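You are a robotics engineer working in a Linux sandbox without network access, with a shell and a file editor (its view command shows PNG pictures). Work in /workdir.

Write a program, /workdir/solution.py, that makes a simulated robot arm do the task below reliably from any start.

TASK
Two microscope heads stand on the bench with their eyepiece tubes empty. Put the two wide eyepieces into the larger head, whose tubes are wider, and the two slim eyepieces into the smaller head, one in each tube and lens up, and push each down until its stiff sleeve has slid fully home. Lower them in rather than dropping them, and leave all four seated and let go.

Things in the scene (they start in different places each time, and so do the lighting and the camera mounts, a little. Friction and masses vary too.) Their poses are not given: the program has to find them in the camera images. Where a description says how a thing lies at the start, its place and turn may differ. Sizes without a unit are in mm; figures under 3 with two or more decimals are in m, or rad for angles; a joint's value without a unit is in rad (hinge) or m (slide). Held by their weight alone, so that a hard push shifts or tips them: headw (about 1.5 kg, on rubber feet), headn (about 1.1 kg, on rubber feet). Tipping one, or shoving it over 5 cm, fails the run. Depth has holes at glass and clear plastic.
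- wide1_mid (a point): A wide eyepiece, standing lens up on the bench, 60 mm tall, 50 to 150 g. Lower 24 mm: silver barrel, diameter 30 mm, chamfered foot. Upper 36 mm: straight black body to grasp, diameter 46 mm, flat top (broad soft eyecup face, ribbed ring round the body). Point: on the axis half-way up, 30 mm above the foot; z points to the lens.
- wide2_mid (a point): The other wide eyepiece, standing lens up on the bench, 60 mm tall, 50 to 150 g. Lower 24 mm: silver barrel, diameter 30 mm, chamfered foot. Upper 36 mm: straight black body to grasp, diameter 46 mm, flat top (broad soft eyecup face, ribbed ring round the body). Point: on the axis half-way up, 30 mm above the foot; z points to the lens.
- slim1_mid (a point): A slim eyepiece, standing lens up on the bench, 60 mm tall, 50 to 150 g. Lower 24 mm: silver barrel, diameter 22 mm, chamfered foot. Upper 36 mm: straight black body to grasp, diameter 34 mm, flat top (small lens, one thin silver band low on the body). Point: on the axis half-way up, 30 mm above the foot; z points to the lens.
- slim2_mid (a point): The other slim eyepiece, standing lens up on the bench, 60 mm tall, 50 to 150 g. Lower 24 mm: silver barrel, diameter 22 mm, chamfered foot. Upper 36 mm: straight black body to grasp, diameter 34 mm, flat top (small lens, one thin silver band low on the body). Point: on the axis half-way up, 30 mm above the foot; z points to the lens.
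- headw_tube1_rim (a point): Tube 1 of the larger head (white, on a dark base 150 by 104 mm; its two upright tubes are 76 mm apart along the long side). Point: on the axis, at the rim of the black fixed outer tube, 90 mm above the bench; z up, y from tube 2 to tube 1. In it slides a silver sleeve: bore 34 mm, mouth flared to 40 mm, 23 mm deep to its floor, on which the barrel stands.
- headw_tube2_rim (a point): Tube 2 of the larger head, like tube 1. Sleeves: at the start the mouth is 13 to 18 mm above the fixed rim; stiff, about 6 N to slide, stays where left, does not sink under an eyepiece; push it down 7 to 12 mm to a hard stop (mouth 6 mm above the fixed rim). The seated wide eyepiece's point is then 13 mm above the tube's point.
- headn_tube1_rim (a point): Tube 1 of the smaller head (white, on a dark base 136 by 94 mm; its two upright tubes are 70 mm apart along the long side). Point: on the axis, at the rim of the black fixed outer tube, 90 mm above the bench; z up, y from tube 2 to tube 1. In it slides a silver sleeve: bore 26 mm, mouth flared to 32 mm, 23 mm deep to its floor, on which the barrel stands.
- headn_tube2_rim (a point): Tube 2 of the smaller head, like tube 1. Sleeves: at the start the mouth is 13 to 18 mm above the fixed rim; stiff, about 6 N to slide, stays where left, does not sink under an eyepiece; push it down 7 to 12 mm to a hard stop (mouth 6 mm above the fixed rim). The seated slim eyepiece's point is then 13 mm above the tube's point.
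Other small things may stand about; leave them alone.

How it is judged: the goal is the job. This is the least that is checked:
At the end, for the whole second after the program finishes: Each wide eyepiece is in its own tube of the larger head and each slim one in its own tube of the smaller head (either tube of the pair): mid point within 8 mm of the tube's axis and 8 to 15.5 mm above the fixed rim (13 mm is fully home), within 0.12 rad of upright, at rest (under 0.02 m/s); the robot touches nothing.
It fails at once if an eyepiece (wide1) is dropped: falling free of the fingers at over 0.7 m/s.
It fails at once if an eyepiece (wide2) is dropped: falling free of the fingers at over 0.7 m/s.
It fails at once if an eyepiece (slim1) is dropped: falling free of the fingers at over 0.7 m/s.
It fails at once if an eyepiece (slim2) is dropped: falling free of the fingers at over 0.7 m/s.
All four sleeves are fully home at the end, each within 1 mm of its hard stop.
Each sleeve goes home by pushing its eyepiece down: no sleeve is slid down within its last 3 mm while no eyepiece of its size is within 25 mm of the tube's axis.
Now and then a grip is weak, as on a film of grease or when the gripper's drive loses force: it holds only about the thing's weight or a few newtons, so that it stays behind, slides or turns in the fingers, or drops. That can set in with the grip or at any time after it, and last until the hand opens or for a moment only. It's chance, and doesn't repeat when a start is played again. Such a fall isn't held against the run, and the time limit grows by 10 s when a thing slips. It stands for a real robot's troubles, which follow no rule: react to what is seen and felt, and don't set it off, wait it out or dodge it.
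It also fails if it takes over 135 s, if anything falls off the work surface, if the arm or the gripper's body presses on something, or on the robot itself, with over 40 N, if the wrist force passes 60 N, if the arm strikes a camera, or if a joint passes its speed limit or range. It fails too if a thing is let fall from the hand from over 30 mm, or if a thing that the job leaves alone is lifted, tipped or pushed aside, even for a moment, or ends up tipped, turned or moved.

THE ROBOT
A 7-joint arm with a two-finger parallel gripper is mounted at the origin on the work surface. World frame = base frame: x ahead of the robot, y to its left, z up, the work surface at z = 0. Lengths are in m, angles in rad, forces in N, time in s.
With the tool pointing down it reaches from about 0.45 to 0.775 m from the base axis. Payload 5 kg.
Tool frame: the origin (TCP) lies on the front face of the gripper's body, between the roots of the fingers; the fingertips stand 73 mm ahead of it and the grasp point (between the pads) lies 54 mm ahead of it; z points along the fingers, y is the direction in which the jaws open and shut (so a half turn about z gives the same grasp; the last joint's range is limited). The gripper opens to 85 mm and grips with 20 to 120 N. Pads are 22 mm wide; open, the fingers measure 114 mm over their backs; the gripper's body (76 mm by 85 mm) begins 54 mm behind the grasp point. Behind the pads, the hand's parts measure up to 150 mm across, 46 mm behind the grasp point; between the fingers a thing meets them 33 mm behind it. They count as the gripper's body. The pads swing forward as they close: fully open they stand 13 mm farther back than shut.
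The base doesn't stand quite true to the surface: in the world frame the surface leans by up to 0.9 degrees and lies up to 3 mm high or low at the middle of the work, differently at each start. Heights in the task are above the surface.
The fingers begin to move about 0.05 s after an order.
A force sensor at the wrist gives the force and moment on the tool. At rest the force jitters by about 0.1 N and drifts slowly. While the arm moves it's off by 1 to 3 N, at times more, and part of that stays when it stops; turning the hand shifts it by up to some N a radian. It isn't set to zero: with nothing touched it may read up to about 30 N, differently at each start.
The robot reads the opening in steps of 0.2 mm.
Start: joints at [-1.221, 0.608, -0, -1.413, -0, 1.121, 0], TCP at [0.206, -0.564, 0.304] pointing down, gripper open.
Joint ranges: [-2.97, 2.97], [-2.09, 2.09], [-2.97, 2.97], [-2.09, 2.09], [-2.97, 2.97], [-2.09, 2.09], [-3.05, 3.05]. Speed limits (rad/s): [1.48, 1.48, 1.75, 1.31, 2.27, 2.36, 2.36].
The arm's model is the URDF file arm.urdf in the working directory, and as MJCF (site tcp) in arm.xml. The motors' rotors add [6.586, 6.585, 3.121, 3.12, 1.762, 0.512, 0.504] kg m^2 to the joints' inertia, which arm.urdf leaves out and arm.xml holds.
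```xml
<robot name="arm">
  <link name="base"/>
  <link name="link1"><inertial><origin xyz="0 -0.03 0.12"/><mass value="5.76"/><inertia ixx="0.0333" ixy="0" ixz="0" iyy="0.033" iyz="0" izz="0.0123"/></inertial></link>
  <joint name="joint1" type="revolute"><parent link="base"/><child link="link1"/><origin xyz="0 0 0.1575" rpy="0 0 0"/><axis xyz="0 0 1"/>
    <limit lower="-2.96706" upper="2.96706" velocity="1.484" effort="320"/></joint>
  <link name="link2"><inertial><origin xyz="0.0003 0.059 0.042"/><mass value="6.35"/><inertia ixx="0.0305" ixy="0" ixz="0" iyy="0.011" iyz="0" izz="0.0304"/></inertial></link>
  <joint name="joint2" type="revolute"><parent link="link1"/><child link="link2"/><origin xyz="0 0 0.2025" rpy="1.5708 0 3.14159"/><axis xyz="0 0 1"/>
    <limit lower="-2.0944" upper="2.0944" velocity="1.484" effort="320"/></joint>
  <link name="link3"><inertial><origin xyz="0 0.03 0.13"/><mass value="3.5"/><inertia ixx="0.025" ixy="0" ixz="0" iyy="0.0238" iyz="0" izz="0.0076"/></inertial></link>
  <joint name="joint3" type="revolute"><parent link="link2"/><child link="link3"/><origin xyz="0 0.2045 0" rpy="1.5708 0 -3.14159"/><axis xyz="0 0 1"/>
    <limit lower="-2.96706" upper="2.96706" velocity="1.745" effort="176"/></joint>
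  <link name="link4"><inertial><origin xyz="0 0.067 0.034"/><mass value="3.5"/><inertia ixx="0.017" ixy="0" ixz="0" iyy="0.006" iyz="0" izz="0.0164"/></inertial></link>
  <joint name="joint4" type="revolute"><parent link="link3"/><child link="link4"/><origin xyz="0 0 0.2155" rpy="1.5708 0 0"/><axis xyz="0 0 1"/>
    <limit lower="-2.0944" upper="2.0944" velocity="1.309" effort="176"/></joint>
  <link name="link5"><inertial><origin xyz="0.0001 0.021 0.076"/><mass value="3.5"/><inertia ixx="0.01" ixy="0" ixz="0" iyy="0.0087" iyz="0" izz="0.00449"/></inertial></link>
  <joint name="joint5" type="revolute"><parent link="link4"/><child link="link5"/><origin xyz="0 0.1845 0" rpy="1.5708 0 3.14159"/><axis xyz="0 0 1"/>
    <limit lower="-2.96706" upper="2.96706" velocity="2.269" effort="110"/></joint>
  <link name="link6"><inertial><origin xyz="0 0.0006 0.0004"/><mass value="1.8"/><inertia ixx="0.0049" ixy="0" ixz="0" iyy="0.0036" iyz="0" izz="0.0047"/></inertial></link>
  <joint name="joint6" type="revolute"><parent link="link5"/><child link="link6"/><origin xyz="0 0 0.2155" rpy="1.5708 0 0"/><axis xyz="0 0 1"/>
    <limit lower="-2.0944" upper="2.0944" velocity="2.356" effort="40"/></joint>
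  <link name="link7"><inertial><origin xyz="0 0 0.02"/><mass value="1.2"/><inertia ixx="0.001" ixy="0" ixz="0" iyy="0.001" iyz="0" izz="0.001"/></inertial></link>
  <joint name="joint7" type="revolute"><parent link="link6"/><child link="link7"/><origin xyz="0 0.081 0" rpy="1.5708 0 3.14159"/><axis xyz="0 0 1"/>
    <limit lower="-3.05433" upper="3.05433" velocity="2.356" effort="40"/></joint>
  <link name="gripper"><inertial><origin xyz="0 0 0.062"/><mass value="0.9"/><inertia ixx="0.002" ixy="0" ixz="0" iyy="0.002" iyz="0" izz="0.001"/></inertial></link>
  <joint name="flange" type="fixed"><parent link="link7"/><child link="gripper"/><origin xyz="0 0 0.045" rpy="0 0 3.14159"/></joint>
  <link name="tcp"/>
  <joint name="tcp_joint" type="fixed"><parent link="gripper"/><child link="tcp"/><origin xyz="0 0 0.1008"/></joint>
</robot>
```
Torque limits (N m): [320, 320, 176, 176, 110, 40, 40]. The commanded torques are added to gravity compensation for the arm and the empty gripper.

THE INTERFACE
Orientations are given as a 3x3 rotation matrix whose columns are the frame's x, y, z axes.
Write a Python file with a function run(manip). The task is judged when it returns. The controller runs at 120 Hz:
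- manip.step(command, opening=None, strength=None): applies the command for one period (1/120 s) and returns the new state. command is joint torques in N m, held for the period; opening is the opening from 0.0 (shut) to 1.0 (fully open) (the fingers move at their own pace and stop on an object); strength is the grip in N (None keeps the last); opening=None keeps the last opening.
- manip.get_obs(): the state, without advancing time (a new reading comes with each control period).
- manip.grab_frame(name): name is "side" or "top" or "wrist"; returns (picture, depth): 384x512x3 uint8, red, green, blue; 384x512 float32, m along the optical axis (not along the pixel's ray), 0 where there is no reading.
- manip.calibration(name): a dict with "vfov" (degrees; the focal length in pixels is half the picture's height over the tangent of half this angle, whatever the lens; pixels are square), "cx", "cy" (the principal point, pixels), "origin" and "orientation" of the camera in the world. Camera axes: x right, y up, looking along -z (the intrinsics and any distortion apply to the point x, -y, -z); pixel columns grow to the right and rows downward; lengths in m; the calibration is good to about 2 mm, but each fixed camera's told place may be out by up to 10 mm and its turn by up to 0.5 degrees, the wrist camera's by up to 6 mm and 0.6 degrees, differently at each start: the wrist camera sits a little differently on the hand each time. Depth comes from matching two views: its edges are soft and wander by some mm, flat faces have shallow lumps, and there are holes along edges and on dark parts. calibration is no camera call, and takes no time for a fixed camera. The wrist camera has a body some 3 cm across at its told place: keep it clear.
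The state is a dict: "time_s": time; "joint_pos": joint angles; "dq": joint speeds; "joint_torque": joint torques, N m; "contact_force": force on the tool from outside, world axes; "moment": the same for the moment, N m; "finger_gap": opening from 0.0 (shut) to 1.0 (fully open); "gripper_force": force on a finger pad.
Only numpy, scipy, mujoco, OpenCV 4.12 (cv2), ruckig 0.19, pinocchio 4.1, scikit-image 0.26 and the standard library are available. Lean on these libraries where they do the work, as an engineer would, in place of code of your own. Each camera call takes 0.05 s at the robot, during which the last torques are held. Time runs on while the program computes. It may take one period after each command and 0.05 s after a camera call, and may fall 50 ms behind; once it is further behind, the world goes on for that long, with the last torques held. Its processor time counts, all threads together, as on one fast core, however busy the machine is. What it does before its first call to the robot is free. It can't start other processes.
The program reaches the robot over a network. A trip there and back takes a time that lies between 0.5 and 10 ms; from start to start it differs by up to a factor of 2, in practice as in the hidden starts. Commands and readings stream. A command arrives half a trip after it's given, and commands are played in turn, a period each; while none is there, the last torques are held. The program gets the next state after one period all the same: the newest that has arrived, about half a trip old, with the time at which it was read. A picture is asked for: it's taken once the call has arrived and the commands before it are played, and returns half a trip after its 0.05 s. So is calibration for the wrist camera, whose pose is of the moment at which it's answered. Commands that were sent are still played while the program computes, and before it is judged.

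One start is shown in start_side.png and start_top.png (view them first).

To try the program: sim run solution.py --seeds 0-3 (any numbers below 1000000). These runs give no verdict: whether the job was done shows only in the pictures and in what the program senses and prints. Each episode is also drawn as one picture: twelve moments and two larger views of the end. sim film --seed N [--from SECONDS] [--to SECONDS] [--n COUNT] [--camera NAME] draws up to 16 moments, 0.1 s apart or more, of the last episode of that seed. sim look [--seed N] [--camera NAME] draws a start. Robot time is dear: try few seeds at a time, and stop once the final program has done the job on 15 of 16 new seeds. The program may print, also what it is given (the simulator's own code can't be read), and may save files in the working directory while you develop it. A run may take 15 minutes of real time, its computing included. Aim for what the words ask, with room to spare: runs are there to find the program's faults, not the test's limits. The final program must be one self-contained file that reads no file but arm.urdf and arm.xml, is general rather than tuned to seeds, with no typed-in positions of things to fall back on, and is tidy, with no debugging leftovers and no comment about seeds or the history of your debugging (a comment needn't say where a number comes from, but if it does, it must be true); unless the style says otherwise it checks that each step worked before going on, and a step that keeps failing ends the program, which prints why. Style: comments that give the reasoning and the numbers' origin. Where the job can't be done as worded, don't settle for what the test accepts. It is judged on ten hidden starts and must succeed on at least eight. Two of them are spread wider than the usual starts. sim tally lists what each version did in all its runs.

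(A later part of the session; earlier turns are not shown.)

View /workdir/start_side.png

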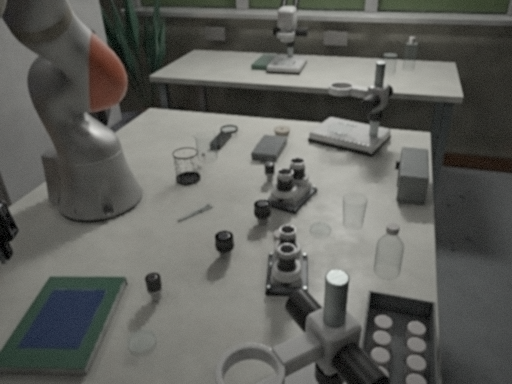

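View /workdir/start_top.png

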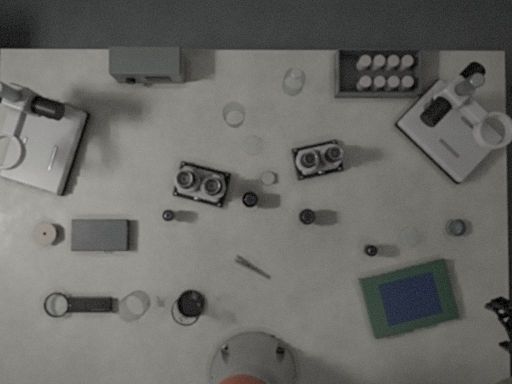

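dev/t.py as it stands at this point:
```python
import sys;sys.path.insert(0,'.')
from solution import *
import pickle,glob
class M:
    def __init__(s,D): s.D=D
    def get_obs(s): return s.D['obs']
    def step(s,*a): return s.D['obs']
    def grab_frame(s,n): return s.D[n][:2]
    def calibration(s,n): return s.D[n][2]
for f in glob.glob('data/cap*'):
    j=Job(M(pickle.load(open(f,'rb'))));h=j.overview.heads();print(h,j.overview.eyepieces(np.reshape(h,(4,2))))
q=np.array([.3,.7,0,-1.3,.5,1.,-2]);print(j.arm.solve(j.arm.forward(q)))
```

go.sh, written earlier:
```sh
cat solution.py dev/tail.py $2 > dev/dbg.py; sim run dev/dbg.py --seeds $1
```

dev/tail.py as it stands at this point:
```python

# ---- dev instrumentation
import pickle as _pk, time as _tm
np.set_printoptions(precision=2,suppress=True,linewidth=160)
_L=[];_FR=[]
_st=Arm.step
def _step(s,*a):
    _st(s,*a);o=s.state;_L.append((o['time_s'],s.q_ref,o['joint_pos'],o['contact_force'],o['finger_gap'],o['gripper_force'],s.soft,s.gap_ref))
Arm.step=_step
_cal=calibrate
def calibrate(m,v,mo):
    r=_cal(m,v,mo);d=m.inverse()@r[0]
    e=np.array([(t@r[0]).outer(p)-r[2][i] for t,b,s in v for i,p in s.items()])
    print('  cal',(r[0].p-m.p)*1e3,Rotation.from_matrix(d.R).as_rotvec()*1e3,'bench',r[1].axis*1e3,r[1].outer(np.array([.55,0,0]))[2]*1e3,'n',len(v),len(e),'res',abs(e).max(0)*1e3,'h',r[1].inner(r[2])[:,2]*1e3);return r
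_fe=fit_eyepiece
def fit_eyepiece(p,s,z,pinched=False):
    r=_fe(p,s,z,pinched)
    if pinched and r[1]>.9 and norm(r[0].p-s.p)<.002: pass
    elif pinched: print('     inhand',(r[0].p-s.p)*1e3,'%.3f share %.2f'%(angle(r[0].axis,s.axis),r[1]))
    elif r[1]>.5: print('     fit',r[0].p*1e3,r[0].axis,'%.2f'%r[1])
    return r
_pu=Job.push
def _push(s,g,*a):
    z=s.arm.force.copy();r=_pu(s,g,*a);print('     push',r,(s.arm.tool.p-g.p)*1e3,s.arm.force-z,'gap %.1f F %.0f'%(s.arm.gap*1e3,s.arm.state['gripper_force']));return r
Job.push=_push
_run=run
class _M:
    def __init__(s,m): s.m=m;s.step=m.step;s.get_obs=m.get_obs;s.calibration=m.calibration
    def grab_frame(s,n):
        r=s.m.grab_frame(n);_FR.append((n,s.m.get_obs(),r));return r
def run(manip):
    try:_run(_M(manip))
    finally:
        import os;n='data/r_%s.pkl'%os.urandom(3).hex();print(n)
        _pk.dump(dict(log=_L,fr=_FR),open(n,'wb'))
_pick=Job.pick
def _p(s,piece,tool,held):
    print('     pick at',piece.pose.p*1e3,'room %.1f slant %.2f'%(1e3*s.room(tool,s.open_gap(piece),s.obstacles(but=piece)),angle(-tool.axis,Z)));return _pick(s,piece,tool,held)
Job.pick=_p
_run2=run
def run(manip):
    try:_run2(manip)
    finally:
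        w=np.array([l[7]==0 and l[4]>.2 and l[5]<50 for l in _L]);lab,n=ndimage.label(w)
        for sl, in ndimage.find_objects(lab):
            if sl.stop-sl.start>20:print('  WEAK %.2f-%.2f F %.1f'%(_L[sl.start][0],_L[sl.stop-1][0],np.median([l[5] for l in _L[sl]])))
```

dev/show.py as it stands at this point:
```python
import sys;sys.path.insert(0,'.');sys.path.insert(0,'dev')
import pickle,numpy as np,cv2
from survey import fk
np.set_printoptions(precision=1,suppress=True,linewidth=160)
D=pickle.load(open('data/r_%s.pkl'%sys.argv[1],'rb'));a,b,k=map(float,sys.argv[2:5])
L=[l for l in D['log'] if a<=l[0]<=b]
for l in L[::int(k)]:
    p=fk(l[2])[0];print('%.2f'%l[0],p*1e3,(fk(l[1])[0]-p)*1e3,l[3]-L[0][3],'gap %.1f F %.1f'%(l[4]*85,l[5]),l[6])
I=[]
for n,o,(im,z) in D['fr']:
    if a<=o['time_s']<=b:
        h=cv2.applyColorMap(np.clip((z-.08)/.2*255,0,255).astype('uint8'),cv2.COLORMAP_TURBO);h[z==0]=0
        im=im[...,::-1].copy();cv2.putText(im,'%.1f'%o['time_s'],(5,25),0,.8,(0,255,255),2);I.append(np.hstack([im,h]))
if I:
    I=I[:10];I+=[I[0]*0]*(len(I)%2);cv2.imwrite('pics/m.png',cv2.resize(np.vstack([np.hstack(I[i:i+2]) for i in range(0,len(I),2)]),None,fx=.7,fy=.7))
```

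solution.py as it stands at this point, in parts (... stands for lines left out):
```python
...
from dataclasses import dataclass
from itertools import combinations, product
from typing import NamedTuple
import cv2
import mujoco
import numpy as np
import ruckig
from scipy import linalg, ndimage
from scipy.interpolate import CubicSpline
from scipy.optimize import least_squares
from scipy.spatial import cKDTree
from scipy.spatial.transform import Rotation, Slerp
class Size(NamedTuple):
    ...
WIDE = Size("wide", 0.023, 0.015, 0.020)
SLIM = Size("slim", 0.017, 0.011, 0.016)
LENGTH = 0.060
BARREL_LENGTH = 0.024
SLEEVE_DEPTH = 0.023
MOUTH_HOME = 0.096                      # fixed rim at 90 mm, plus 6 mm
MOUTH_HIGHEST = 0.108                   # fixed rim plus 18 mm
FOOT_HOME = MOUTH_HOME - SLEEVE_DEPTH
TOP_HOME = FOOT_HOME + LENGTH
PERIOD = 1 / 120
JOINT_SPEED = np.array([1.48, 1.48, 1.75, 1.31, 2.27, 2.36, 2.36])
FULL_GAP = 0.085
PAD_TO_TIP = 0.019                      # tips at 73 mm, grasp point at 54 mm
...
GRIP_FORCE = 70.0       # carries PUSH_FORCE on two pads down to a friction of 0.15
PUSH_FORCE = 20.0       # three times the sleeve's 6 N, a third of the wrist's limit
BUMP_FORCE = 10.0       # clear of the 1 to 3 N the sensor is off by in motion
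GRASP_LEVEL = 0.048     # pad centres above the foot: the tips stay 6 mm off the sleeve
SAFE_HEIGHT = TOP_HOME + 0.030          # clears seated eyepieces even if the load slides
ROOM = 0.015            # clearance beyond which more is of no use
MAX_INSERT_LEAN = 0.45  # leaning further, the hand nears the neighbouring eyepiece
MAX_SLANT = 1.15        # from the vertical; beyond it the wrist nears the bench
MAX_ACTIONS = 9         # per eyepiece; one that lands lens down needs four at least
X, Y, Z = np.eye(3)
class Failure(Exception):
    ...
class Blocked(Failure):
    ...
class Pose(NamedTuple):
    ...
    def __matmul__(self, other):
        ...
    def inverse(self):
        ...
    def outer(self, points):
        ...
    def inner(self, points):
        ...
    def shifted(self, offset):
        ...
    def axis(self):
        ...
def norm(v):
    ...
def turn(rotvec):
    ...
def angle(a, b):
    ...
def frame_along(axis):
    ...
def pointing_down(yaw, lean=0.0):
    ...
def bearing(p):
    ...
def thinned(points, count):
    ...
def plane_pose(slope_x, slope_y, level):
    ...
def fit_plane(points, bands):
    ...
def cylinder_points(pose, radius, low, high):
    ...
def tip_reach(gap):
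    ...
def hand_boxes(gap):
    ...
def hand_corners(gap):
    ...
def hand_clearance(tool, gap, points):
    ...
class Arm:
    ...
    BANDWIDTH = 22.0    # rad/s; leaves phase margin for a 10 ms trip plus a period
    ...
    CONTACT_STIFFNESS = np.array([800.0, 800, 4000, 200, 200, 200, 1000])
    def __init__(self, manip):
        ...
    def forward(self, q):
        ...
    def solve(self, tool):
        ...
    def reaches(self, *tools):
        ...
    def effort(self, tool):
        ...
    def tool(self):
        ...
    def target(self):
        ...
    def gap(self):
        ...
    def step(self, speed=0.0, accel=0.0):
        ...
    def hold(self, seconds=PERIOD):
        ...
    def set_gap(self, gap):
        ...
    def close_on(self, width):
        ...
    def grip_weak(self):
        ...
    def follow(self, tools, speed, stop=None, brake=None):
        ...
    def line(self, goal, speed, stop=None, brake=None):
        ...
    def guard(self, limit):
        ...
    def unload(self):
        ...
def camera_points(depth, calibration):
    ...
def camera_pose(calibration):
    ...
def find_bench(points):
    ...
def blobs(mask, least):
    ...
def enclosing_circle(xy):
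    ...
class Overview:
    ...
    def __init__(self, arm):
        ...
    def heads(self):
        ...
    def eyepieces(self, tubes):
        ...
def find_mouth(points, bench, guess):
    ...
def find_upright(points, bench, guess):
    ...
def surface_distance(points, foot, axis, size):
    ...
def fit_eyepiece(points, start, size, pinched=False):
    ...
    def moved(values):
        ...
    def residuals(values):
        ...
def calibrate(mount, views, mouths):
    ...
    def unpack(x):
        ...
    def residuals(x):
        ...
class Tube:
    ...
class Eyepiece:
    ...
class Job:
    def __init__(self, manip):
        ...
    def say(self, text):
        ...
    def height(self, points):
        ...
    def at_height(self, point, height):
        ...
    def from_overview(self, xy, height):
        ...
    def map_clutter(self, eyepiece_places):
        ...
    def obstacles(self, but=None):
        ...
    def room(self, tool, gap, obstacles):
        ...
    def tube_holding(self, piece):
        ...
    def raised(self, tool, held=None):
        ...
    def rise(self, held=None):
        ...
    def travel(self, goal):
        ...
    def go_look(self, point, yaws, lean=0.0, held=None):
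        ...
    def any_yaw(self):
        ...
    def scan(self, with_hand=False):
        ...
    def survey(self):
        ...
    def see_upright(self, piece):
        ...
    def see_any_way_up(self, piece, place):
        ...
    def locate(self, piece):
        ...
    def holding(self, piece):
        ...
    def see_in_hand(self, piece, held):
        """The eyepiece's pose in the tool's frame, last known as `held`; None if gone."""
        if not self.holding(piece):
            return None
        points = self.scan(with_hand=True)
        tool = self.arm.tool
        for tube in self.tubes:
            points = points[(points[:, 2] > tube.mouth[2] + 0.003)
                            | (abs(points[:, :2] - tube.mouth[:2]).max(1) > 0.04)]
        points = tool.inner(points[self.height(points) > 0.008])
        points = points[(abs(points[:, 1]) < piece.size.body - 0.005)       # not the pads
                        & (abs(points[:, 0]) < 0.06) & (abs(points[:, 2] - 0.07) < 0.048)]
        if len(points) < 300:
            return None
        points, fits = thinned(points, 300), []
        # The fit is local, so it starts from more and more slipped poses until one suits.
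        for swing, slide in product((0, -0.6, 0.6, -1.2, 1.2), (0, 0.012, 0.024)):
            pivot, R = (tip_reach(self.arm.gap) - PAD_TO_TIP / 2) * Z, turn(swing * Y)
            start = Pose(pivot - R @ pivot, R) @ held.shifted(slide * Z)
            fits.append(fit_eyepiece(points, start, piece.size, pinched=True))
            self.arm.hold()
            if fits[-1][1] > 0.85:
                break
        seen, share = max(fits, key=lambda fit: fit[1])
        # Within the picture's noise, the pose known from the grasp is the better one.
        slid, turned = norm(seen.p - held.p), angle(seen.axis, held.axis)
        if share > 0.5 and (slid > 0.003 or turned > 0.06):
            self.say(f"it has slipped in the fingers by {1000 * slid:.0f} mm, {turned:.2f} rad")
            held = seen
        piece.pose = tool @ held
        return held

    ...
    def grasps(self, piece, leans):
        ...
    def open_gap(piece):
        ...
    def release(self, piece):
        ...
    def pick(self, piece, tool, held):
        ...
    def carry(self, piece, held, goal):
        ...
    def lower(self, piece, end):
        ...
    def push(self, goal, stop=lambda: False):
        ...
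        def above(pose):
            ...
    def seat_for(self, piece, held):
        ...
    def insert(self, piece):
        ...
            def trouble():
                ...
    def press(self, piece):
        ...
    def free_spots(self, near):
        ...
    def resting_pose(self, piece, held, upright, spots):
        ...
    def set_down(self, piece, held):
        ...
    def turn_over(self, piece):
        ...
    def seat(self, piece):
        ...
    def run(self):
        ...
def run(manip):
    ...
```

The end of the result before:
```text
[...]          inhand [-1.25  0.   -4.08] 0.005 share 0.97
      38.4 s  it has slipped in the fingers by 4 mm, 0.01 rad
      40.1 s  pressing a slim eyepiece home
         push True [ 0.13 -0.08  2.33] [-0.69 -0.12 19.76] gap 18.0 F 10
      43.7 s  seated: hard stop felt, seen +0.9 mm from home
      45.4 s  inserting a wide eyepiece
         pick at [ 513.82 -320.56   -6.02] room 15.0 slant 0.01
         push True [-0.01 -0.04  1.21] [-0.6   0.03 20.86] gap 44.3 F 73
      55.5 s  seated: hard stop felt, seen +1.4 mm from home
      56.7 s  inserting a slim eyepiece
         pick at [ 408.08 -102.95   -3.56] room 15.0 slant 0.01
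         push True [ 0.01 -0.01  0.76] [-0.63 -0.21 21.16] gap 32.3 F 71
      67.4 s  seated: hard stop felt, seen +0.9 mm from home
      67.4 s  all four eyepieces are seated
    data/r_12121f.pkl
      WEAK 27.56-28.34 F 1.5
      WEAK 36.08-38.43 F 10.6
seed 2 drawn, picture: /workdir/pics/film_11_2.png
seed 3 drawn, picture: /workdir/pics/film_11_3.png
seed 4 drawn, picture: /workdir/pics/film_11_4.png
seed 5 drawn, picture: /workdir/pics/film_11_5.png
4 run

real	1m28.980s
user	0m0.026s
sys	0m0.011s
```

```bash
cd /workdir; sed -i 's/if fits\[-1\]\[1\] > 0.85:/if fits[-1][1] > 0.8:/' solution.py; cat > dev/lay.py <<'E'
_seat=Job.seat;_done=[]
def _s(s,piece):
    if piece.size not in _done:
        _done.append(piece.size);old=piece.pose
        spots=s.free_spots(piece);spots=[p for p in spots if norm(p-old.p)>.09] or spots
        for tool,held in s.grasps(piece,(-.8,.8)):
            goal=s.resting_pose(piece,held,False,spots)
            if goal:break
        if s.pick(piece,tool,held):
            s.carry(piece,held,goal);s.lower(piece,goal@held.inverse());s.release(piece)
            s.say('HARNESS laid at %s %s'%(goal.p*1e3,goal.axis))
        piece.pose=old;s.locate(piece)
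    _seat(s,piece)
    if len(_done)==2: raise Failure('HARNESS END')
Job.seat=_s
E
time sh dev/go.sh 6-7 dev/lay.py
```

```text
seed 6: ran (85.87 s, 0.15 s of it while the program computed)
  peaks (forces smoothed over 0.04 s; joint_speed as a share of its limit): {'wrist_N': 25.27, 'joint_speed': 0.7}
  printed:
      cal [-1.15 -3.08  4.62] [ 2.35 -2.27 -3.74] bench [ 10.9   -2.49 999.94] 1.1145634305756167 n 8 16 res [0.18 0.35 0.5 ] h [106.99 105.34 107.12 103.29]
         pick at [481.95  26.79   2.01] room 15.0 slant 0.79
      17.5 s  the grip is not holding; putting the eyepiece back to grasp it anew
         inhand [-4.75 -0.    4.52] 0.011 share 0.95
      17.7 s  it has slipped in the fingers by 7 mm, 0.01 rad
      22.3 s  inserting a slim eyepiece
         pick at [482.45  27.07   1.92] room 15.0 slant 0.01
         push True [0.02 0.03 0.39] [-0.63  0.37 20.76] gap 32.3 F 72
      32.9 s  seated: hard stop felt, seen +0.4 mm from home
         pick at [552.62 341.13   2.44] room 14.8 slant 0.79
      44.9 s  HARNESS laid at [439.07 269.65  26.  ] [-0. -1. -0.]
      46.7 s  searching for the wide eyepiece
         fit [426.74 265.95  27.57] [ 0.31 -0.95 -0.05] 0.54
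         fit [438.77 268.31  25.6 ] [ 0.01 -1.   -0.  ] 0.91
         fit [438.77 268.31  25.6 ] [ 0.01 -1.   -0.  ] 0.91
         fit [438.77 268.31  25.6 ] [ 0.01 -1.   -0.  ] 0.91
      53.9 s  turning a fallen wide eyepiece
         pick at [438.77 268.31  25.6 ] room 15.0 slant 0.47
      57.5 s  the grip is not holding; putting the eyepiece back to grasp it anew
         fit [438.81 269.8   25.41] [-0. -1.  0.] 0.93
         fit [438.81 269.8   25.41] [-0. -1.  0.] 0.93
         fit [438.81 269.8   25.41] [-0. -1.  0.] 0.93
      62.0 s  turning a fallen wide eyepiece
         pick at [438.81 269.8   25.41] room 15.0 slant 0.47
      73.9 s  inserting a wide eyepiece
         pick at [426.07 262.16   3.62] room 15.0 slant 0.01
         push True [ 0.03 -0.04  0.96] [-0.62  0.01 20.92] gap 44.3 F 73
      84.1 s  seated: hard stop felt, seen +0.8 mm from home
      84.1 s  giving up: HARNESS END
    data/r_4a194f.pkl
      WEAK 17.13-17.31 F 4.9
      WEAK 57.28-57.80 F 4.1
seed 7: stopped at 108.68 s: the program stopped with an error, or used up its computing time (108.68 s)
  peaks (forces smoothed over 0.04 s; joint_speed as a share of its limit): {'wrist_N': 24.23, 'joint_speed': 0.7}
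  printed:
    Traceback (most recent call last):
      File "/workdir/dev/dbg.py", line 1202, in run
        try:_run2(manip)
            ~~~~~^^^^^^^
      File "/workdir/dev/dbg.py", line 1195, in run
        _pk.dump(dict(log=_L,fr=_FR),open(n,'wb'))
        ~~~~~~~~^^^^^^^^^^^^^^^^^^^^^^^^^^^^^^^^^^
    OSError: [Errno 27] File too large
      cal [-1.58  1.36  1.75] [ 5.28  3.46 -5.83] bench [ -6.65 -11.97 999.91] 0.6984726956972107 n 8 16 res [0.19 0.24 0.48] h [105.32 103.   105.27 104.49]
         pick at [562.99  22.17   1.63] room 15.0 slant 0.79
      23.0 s  HARNESS laid at [408.04 230.11  25.51] [ 0.5  -0.87 -0.01]
      24.5 s  searching for the wide eyepiece
         fit [407.71 228.67  25.1 ] [ 0.51 -0.86 -0.01] 0.90
         fit [407.71 228.67  25.1 ] [ 0.51 -0.86 -0.01] 0.90
         fit [407.71 228.67  25.1 ] [ 0.51 -0.86 -0.01] 0.90
         fit [407.71 228.67  25.1 ] [ 0.51 -0.86 -0.01] 0.90
      31.0 s  turning a fallen wide eyepiece
         pick at [407.71 228.67  25.1 ] room 15.0 slant 0.48
      42.5 s  inserting a wide eyepiece
         pick at [411.54 226.42   3.07] room 15.0 slant 0.01
      45.2 s  the grip is not holding; putting the eyepiece back to grasp it anew
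      47.6 s  inserting a wide eyepiece
         pick at [411.56 226.84   3.05] room 15.0 slant 0.01
         push True [-0.01 -0.02  0.99] [-0.69  0.2  21.02] gap 44.3 F 73
      58.3 s  seated: hard stop felt, seen +0.9 mm from home
         pick at [ 429.64 -251.38   -2.86] room 15.0 slant 0.81
      70.5 s  HARNESS laid at [ 543.47 -350.21   13.46] [-0.5   0.87  0.01]
      72.6 s  searching for the slim eyepiece
         fit [ 513.08 -289.53   23.65] [ 0.41 -0.86 -0.3 ] 0.55
         fit [ 543.45 -349.31   12.93] [-0.49  0.87  0.01] 0.94
         fit [ 543.45 -349.31   12.93] [-0.49  0.87  0.01] 0.94
         fit [ 543.45 -349.31   12.93] [-0.49  0.87  0.01] 0.94
         fit [ 543.45 -349.31   12.93] [-0.49  0.87  0.01] 0.94
         fit [ 513.06 -289.53   23.66] [ 0.41 -0.86 -0.3 ] 0.55
         fit [ 513.08 -289.53   23.65] [ 0.41 -0.86 -0.3 ] 0.55
         fit [ 513.08 -289.53   23.65] [ 0.41 -0.86 -0.3 ] 0.55
      77.6 s  turning a fallen slim eyepiece
         pick at [ 543.45 -349.31   12.93] room 15.0 slant 0.46
      80.9 s  the grip is not holding; putting the eyepiece back to grasp it anew
         fit [ 514.52 -295.47   23.64] [ 0.41 -0.85 -0.34] 0.52
         fit [ 509.61 -291.57   24.17] [ 0.47 -0.82 -0.32] 0.58
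         fit [ 542.66 -349.46   12.96] [-0.5   0.87  0.  ] 0.93
         fit [ 542.66 -349.46   12.96] [-0.5   0.87  0.  ] 0.93
         fit [ 542.66 -349.46   12.96] [-0.5   0.87  0.  ] 0.93
         fit [ 542.66 -349.46   12.96] [-0.5   0.87  0.  ] 0.93
         fit [ 509.6  -291.57   24.17] [ 0.47 -0.82 -0.32] 0.57
         fit [ 509.62 -291.57   24.16] [ 0.47 -0.82 -0.32] 0.58
         fit [ 509.62 -291.57   24.16] [ 0.47 -0.82 -0.32] 0.58
      85.4 s  turning a fallen slim eyepiece
         pick at [ 542.66 -349.46   12.96] room 15.0 slant 0.47
      97.6 s  inserting a slim eyepiece
         pick at [ 535.18 -366.92   -3.6 ] room 15.0 slant 0.01
         push True [ 0.02 -0.06  0.67] [-0.23 -0.12 20.95] gap 32.3 F 72
     108.4 s  seated: hard stop felt, seen +0.5 mm from home
     108.4 s  giving up: HARNESS END
    data/r_376b51.pkl
      WEAK 45.03-45.84 F 5.3
      WEAK 80.83-81.20 F 7.1
seed 6 drawn, picture: /workdir/pics/film_13_6.png
seed 7 drawn, picture: /workdir/pics/film_13_7.png
2 run

real	1m48.748s
user	0m0.026s
sys	0m0.004s
```

View /workdir/pics/film_13_7.png

```bash
cd /workdir; wc -l solution.py; grep -n "def " solution.py | awk '{print $3}' | sort | uniq -d; rm data/r_*; sed -i 's/_FR.append((n,s.m.get_obs(),r))/_FR.append((n,s.m.get_obs(),(r[0][::2,::2].copy(),r[1].astype("f2"))))/' dev/tail.py; sed -i 's/im=im\[...,::-1\].copy()/im=cv2.resize(im,(512,384))[...,::-1].copy()/' dev/show.py
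cat > dev/cap3.py <<'E'
import pickle,os
def run(manip):
    d=dict(obs=manip.get_obs(),top=[manip.grab_frame('top') for _ in range(3)],cal={n:manip.calibration(n) for n in('top','wrist')})
    n=os.urandom(3).hex();print(n);pickle.dump(d,open('data/t_%s.pkl'%n,'wb'))
E
sim run dev/cap3.py --seeds 100-139 | grep -v -e peaks -e printed | paste - - > dev/capmap.txt; head -3 dev/capmap.txt
cat > dev/t.py <<'E'
import sys;sys.path.insert(0,'.')
from solution import *
import pickle,glob,time
np.set_printoptions(precision=2,suppress=True,linewidth=200)
class M:
    def __init__(s,D): s.D=D;s.i=0
    def get_obs(s): return s.D['obs']
    def step(s,*a): return s.D['obs']
    def grab_frame(s,n): s.i+=1;return s.D[n][s.i%3]
    def calibration(s,n): return s.D['cal'][n]
for l in open('dev/capmap.txt'):
    if 'ran' not in l: continue
    j=Job(M(pickle.load(open('data/t_%s.pkl'%l.split()[-1],'rb'))));o=j.overview;h=o.heads()
    if len(h)!=2: print(l,'HEADS',h);continue
    P=np.reshape(h,(4,2));E=o.eyepieces(P);j.map_clutter([e[0] for e in E])
    sp=[norm(a-b) for a,b in h]
    j.tubes=[Tube(j.from_overview(p,.106),WIDE if i//2==np.argmax(sp) else SLIM) for i,p in enumerate(P)]
    med=np.median([e[1] for e in E]);j.pieces=[Eyepiece(Pose(j.from_overview(xy,0.),np.eye(3)),WIDE if r>med else SLIM) for xy,r in E]
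    out=[]
    for e in j.pieces:
        g=j.grasps(e,(0,-.2,.2,-.45,.45))
        out.append('%.0f/%.1f/%d'%(1e3*j.room(g[0][0],j.open_gap(e),j.obstacles(e)),angle(-g[0][0].axis,Z),bool(j.seat_for(e,g[0][1]))) if g else 'NONE')
    nr=lambda xy,r:norm(o.xy-xy)<r
    print(l.split()[1],len(E),'sp',np.round(sp,3)*1e3,'rH %.2f %.2f'%(norm(P).min(),norm(P).max()),'hmax',np.sort([round(np.nanmax(o.height[nr(p,.02)])*1e3) for p in P])[[0,-1]],'rE %.3f'%min(norm(e[0]) for e in E),'rad',np.sort([round(e[1]*1e3) for e in E]),'shade %.2f'%max(np.median(o.shade[nr(e[0],.03)&(o.height>.045)]) for e in E),'dT %.0f dE %.0f'%(1e3*min(norm(P-e[0]).min() for e in E),1e3*min(norm(a[0]-b[0]) for a,b in combinations(E,2))),*out)
E
python dev/t.py
```

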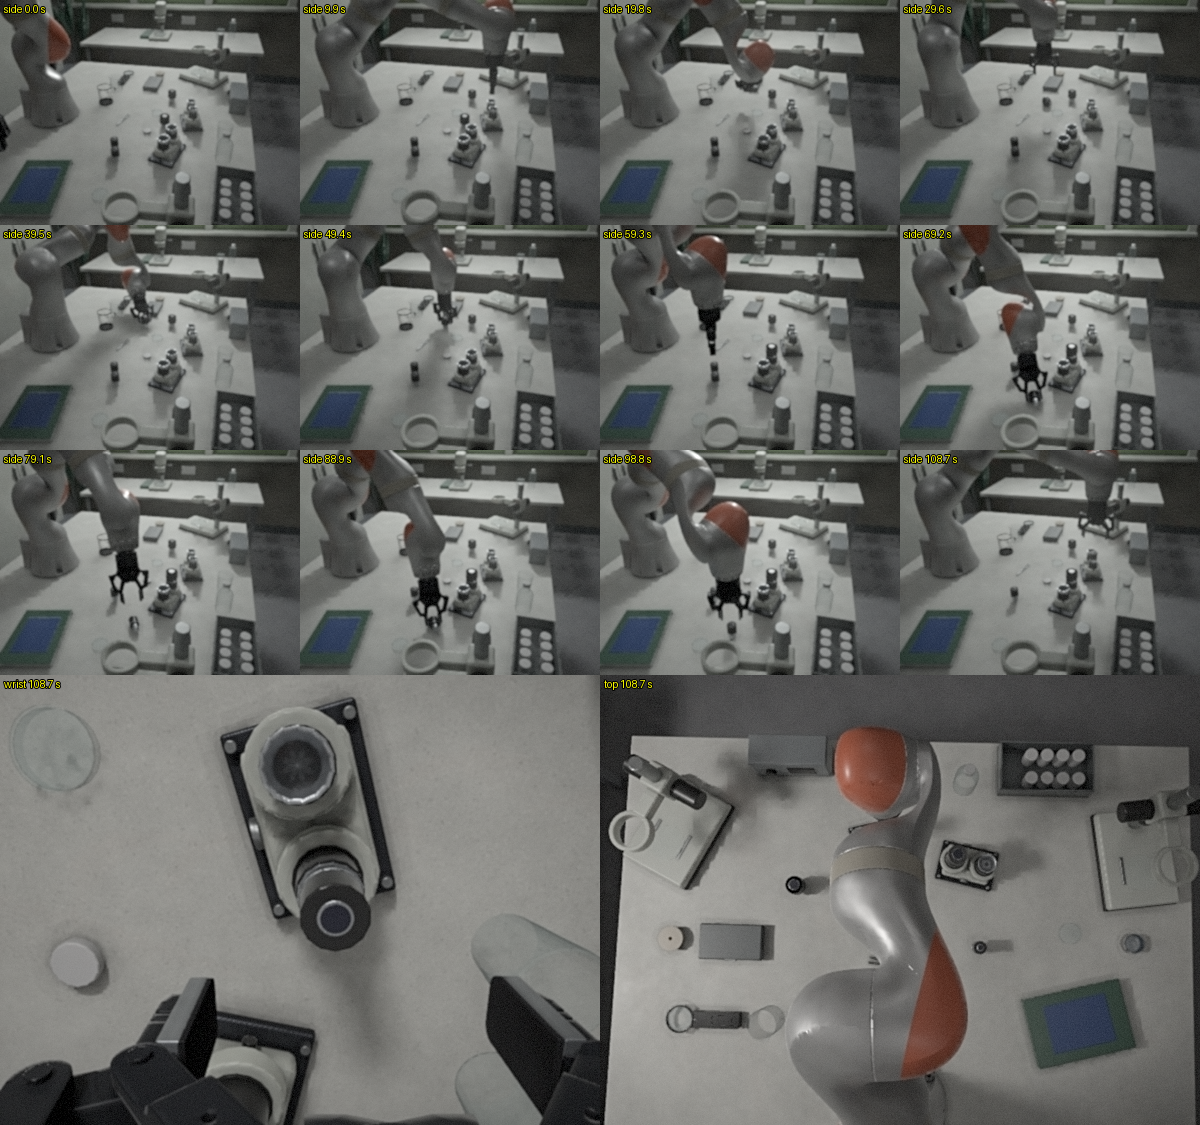

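```text
1160 solution.py

__init__(self,
bench,
seed 100: ran (1.45 s)	    a6d5d8
seed 101: ran (1.45 s)	    308967
seed 102: ran (1.45 s)	    dcc047
100: 4 sp [66. 76.] rH 0.62 0.70 hmax [92 97] rE 0.427 rad [15 16 19 20] shade 0.56 dT 131 dE 102 15/0.0/1 15/0.0/1 15/0.0/1 15/0.0/1
101: 4 sp [74. 74.] rH 0.52 0.66 hmax [93 96] rE 0.447 rad [14 15 22 23] shade 0.43 dT 153 dE 64 15/0.0/1 15/0.0/1 15/0.0/1 15/0.0/1
102: 4 sp [73. 78.] rH 0.62 0.70 hmax [95 97] rE 0.471 rad [14 16 21 24] shade 0.47 dT 110 dE 135 15/0.0/1 15/0.0/1 15/0.0/1 15/0.0/1
103: 4 sp [78. 68.] rH 0.51 0.71 hmax [95 99] rE 0.421 rad [14 16 20 22] shade 0.47 dT 101 dE 77 15/0.0/1 15/0.0/1 15/0.0/1 15/0.0/1
104: 4 sp [69. 75.] rH 0.62 0.67 hmax [95 96] rE 0.444 rad [16 16 20 22] shade 0.39 dT 116 dE 107 15/0.0/1 15/0.0/1 15/0.0/1 15/0.0/1
105: 4 sp [77. 75.] rH 0.51 0.56 hmax [95 96] rE 0.436 rad [16 16 22 23] shade 0.44 dT 81 dE 169 15/0.0/1 15/0.0/1 15/0.0/1 15/0.0/1
106: 4 sp [74. 78.] rH 0.64 0.69 hmax [93 97] rE 0.419 rad [13 14 21 23] shade 0.45 dT 147 dE 76 15/0.0/1 15/0.2/1 15/0.0/1 15/0.0/1
107: 4 sp [72. 78.] rH 0.54 0.71 hmax [92 96] rE 0.478 rad [15 16 23 23] shade 0.43 dT 101 dE 78 15/0.0/1 15/0.0/1 15/0.0/1 15/0.0/1
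108: 4 sp [76. 74.] rH 0.61 0.67 hmax [94 95] rE 0.464 rad [14 16 22 23] shade 0.43 dT 134 dE 158 15/0.0/1 15/0.0/1 15/0.0/1 15/0.0/1
109: 4 sp [78. 66.] rH 0.68 0.72 hmax [94 98] rE 0.496 rad [14 17 21 22] shade 0.46 dT 94 dE 134 15/0.0/1 15/0.0/1 15/0.0/1 15/0.0/1
110: 4 sp [76. 70.] rH 0.67 0.69 hmax [95 96] rE 0.407 rad [14 16 21 24] shade 0.41 dT 140 dE 143 15/0.0/1 15/0.0/1 15/0.0/1 15/0.2/1
111: 4 sp [71. 76.] rH 0.58 0.72 hmax [ 96 100] rE 0.458 rad [15 15 22 23] shade 0.46 dT 105 dE 128 15/0.0/1 15/0.0/1 15/0.0/1 15/0.0/1
112: 4 sp [72. 82.] rH 0.64 0.69 hmax [93 96] rE 0.488 rad [14 16 22 25] shade 0.46 dT 117 dE 167 15/0.0/1 15/0.0/1 15/0.0/1 15/0.0/1
113: 4 sp [70. 77.] rH 0.59 0.64 hmax [93 98] rE 0.446 rad [15 16 23 23] shade 0.51 dT 102 dE 72 15/0.0/1 15/0.0/1 15/0.0/1 15/0.0/1
114: 4 sp [65. 78.] rH 0.53 0.59 hmax [93 99] rE 0.450 rad [13 14 21 24] shade 0.42 dT 101 dE 159 15/0.0/1 15/0.0/1 15/0.0/1 15/0.0/1
115: 4 sp [69. 76.] rH 0.63 0.68 hmax [94 99] rE 0.417 rad [17 17 22 23] shade 0.54 dT 120 dE 165 15/0.0/1 15/0.0/1 15/0.0/1 15/0.2/1
116: 4 sp [74. 72.] rH 0.65 0.71 hmax [92 96] rE 0.448 rad [16 17 22 23] shade 0.57 dT 95 dE 173 15/0.0/1 15/0.0/1 15/0.0/1 15/0.0/1
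117: 4 sp [69. 75.] rH 0.54 0.68 hmax [93 99] rE 0.432 rad [15 17 22 25] shade 0.40 dT 167 dE 94 15/0.0/1 15/0.0/1 15/0.0/1 15/0.0/1
118: 4 sp [80. 72.] rH 0.70 0.71 hmax [93 96] rE 0.495 rad [14 17 21 21] shade 0.44 dT 116 dE 153 15/0.0/1 15/0.0/1 15/0.0/1 15/0.0/1
119: 4 sp [73. 75.] rH 0.65 0.70 hmax [93 95] rE 0.492 rad [15 16 22 23] shade 0.43 dT 138 dE 96 15/0.0/1 15/0.0/1 15/0.0/1 15/0.0/1
120: 4 sp [71. 76.] rH 0.64 0.67 hmax [92 96] rE 0.482 rad [15 17 20 23] shade 0.47 dT 116 dE 100 15/0.0/1 15/0.0/1 15/0.0/1 15/0.0/1
121: 4 sp [79. 66.] rH 0.65 0.67 hmax [95 98] rE 0.418 rad [15 16 22 24] shade 0.49 dT 165 dE 92 15/0.0/1 15/0.0/1 15/0.0/1 15/0.2/1
122: 4 sp [74. 70.] rH 0.53 0.65 hmax [93 97] rE 0.449 rad [15 16 21 24] shade 0.56 dT 105 dE 155 15/0.0/1 15/0.0/1 15/0.0/1 15/0.0/1
123: 4 sp [78. 71.] rH 0.62 0.68 hmax [92 97] rE 0.435 rad [13 16 23 23] shade 0.43 dT 114 dE 101 15/0.0/1 15/0.0/1 15/0.0/1 15/0.0/1
124: 4 sp [68. 79.] rH 0.59 0.66 hmax [93 97] rE 0.497 rad [15 16 21 22] shade 0.43 dT 94 dE 123 15/0.0/1 15/0.0/1 15/0.0/1 15/0.0/1
125: 4 sp [73. 69.] rH 0.65 0.69 hmax [95 97] rE 0.420 rad [14 14 23 24] shade 0.55 dT 118 dE 117 15/0.0/1 15/0.0/1 15/0.0/1 15/0.0/1
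126: 4 sp [69. 75.] rH 0.51 0.59 hmax [93 99] rE 0.446 rad [13 15 22 22] shade 0.42 dT 90 dE 198 15/0.0/1 15/0.0/1 15/0.0/1 15/0.0/1
127: 4 sp [73. 73.] rH 0.64 0.68 hmax [96 97] rE 0.437 rad [15 16 21 23] shade 0.45 dT 179 dE 131 15/0.0/1 15/0.0/1 15/0.0/1 15/0.0/1
128: 4 sp [78. 70.] rH 0.59 0.73 hmax [94 96] rE 0.476 rad [13 17 22 22] shade 0.44 dT 96 dE 148 15/0.0/1 15/0.0/1 15/0.0/1 15/0.0/1
129: 4 sp [76. 69.] rH 0.54 0.70 hmax [93 96] rE 0.506 rad [15 17 21 22] shade 0.42 dT 94 dE 85 15/0.0/1 15/0.0/1 15/0.0/1 15/0.0/1
130: 4 sp [77. 69.] rH 0.58 0.72 hmax [94 97] rE 0.430 rad [14 17 22 22] shade 0.48 dT 111 dE 73 15/0.0/1 15/0.0/1 15/0.0/1 15/0.0/1
131: 4 sp [69. 75.] rH 0.59 0.70 hmax [94 97] rE 0.422 rad [15 19 20 25] shade 0.45 dT 196 dE 110 15/0.0/1 15/0.0/1 15/0.0/1 15/0.0/1
132: 4 sp [75. 71.] rH 0.66 0.71 hmax [92 97] rE 0.468 rad [14 17 20 24] shade 0.49 dT 131 dE 146 15/0.0/1 15/0.0/1 15/0.0/1 15/0.0/1
133: 4 sp [75. 77.] rH 0.61 0.68 hmax [94 98] rE 0.470 rad [16 16 22 24] shade 0.49 dT 147 dE 140 15/0.0/1 15/0.0/1 15/0.0/1 15/0.0/1
134: 4 sp [77. 71.] rH 0.57 0.64 hmax [94 97] rE 0.421 rad [13 15 20 22] shade 0.49 dT 84 dE 175 15/0.0/1 15/0.0/1 15/0.0/1 15/0.0/1
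135: 5 sp [71. 77.] rH 0.61 0.69 hmax [92 96] rE 0.429 rad [ 9 15 17 21 23] shade 0.84 dT 142 dE 127 15/0.0/1 15/0.0/1 15/0.0/1 15/0.0/1 8/0.4/1
136: 4 sp [70. 78.] rH 0.57 0.64 hmax [94 96] rE 0.429 rad [15 15 20 21] shade 0.47 dT 95 dE 87 15/0.0/1 15/0.0/1 15/0.0/1 15/0.0/1
137: 4 sp [72. 72.] rH 0.53 0.65 hmax [ 94 100] rE 0.419 rad [16 18 22 23] shade 0.42 dT 125 dE 126 15/0.0/1 15/0.0/1 15/0.0/1 15/0.2/1
138: 4 sp [71. 74.] rH 0.68 0.71 hmax [92 98] rE 0.452 rad [15 15 21 23] shade 0.52 dT 119 dE 213 15/0.0/1 15/0.0/1 15/0.0/1 15/0.0/1
139: 4 sp [73. 77.] rH 0.61 0.72 hmax [92 98] rE 0.445 rad [15 16 19 22] shade 0.46 dT 157 dE 139 15/0.0/1 15/0.0/1 15/0.0/1 15/0.0/1
```

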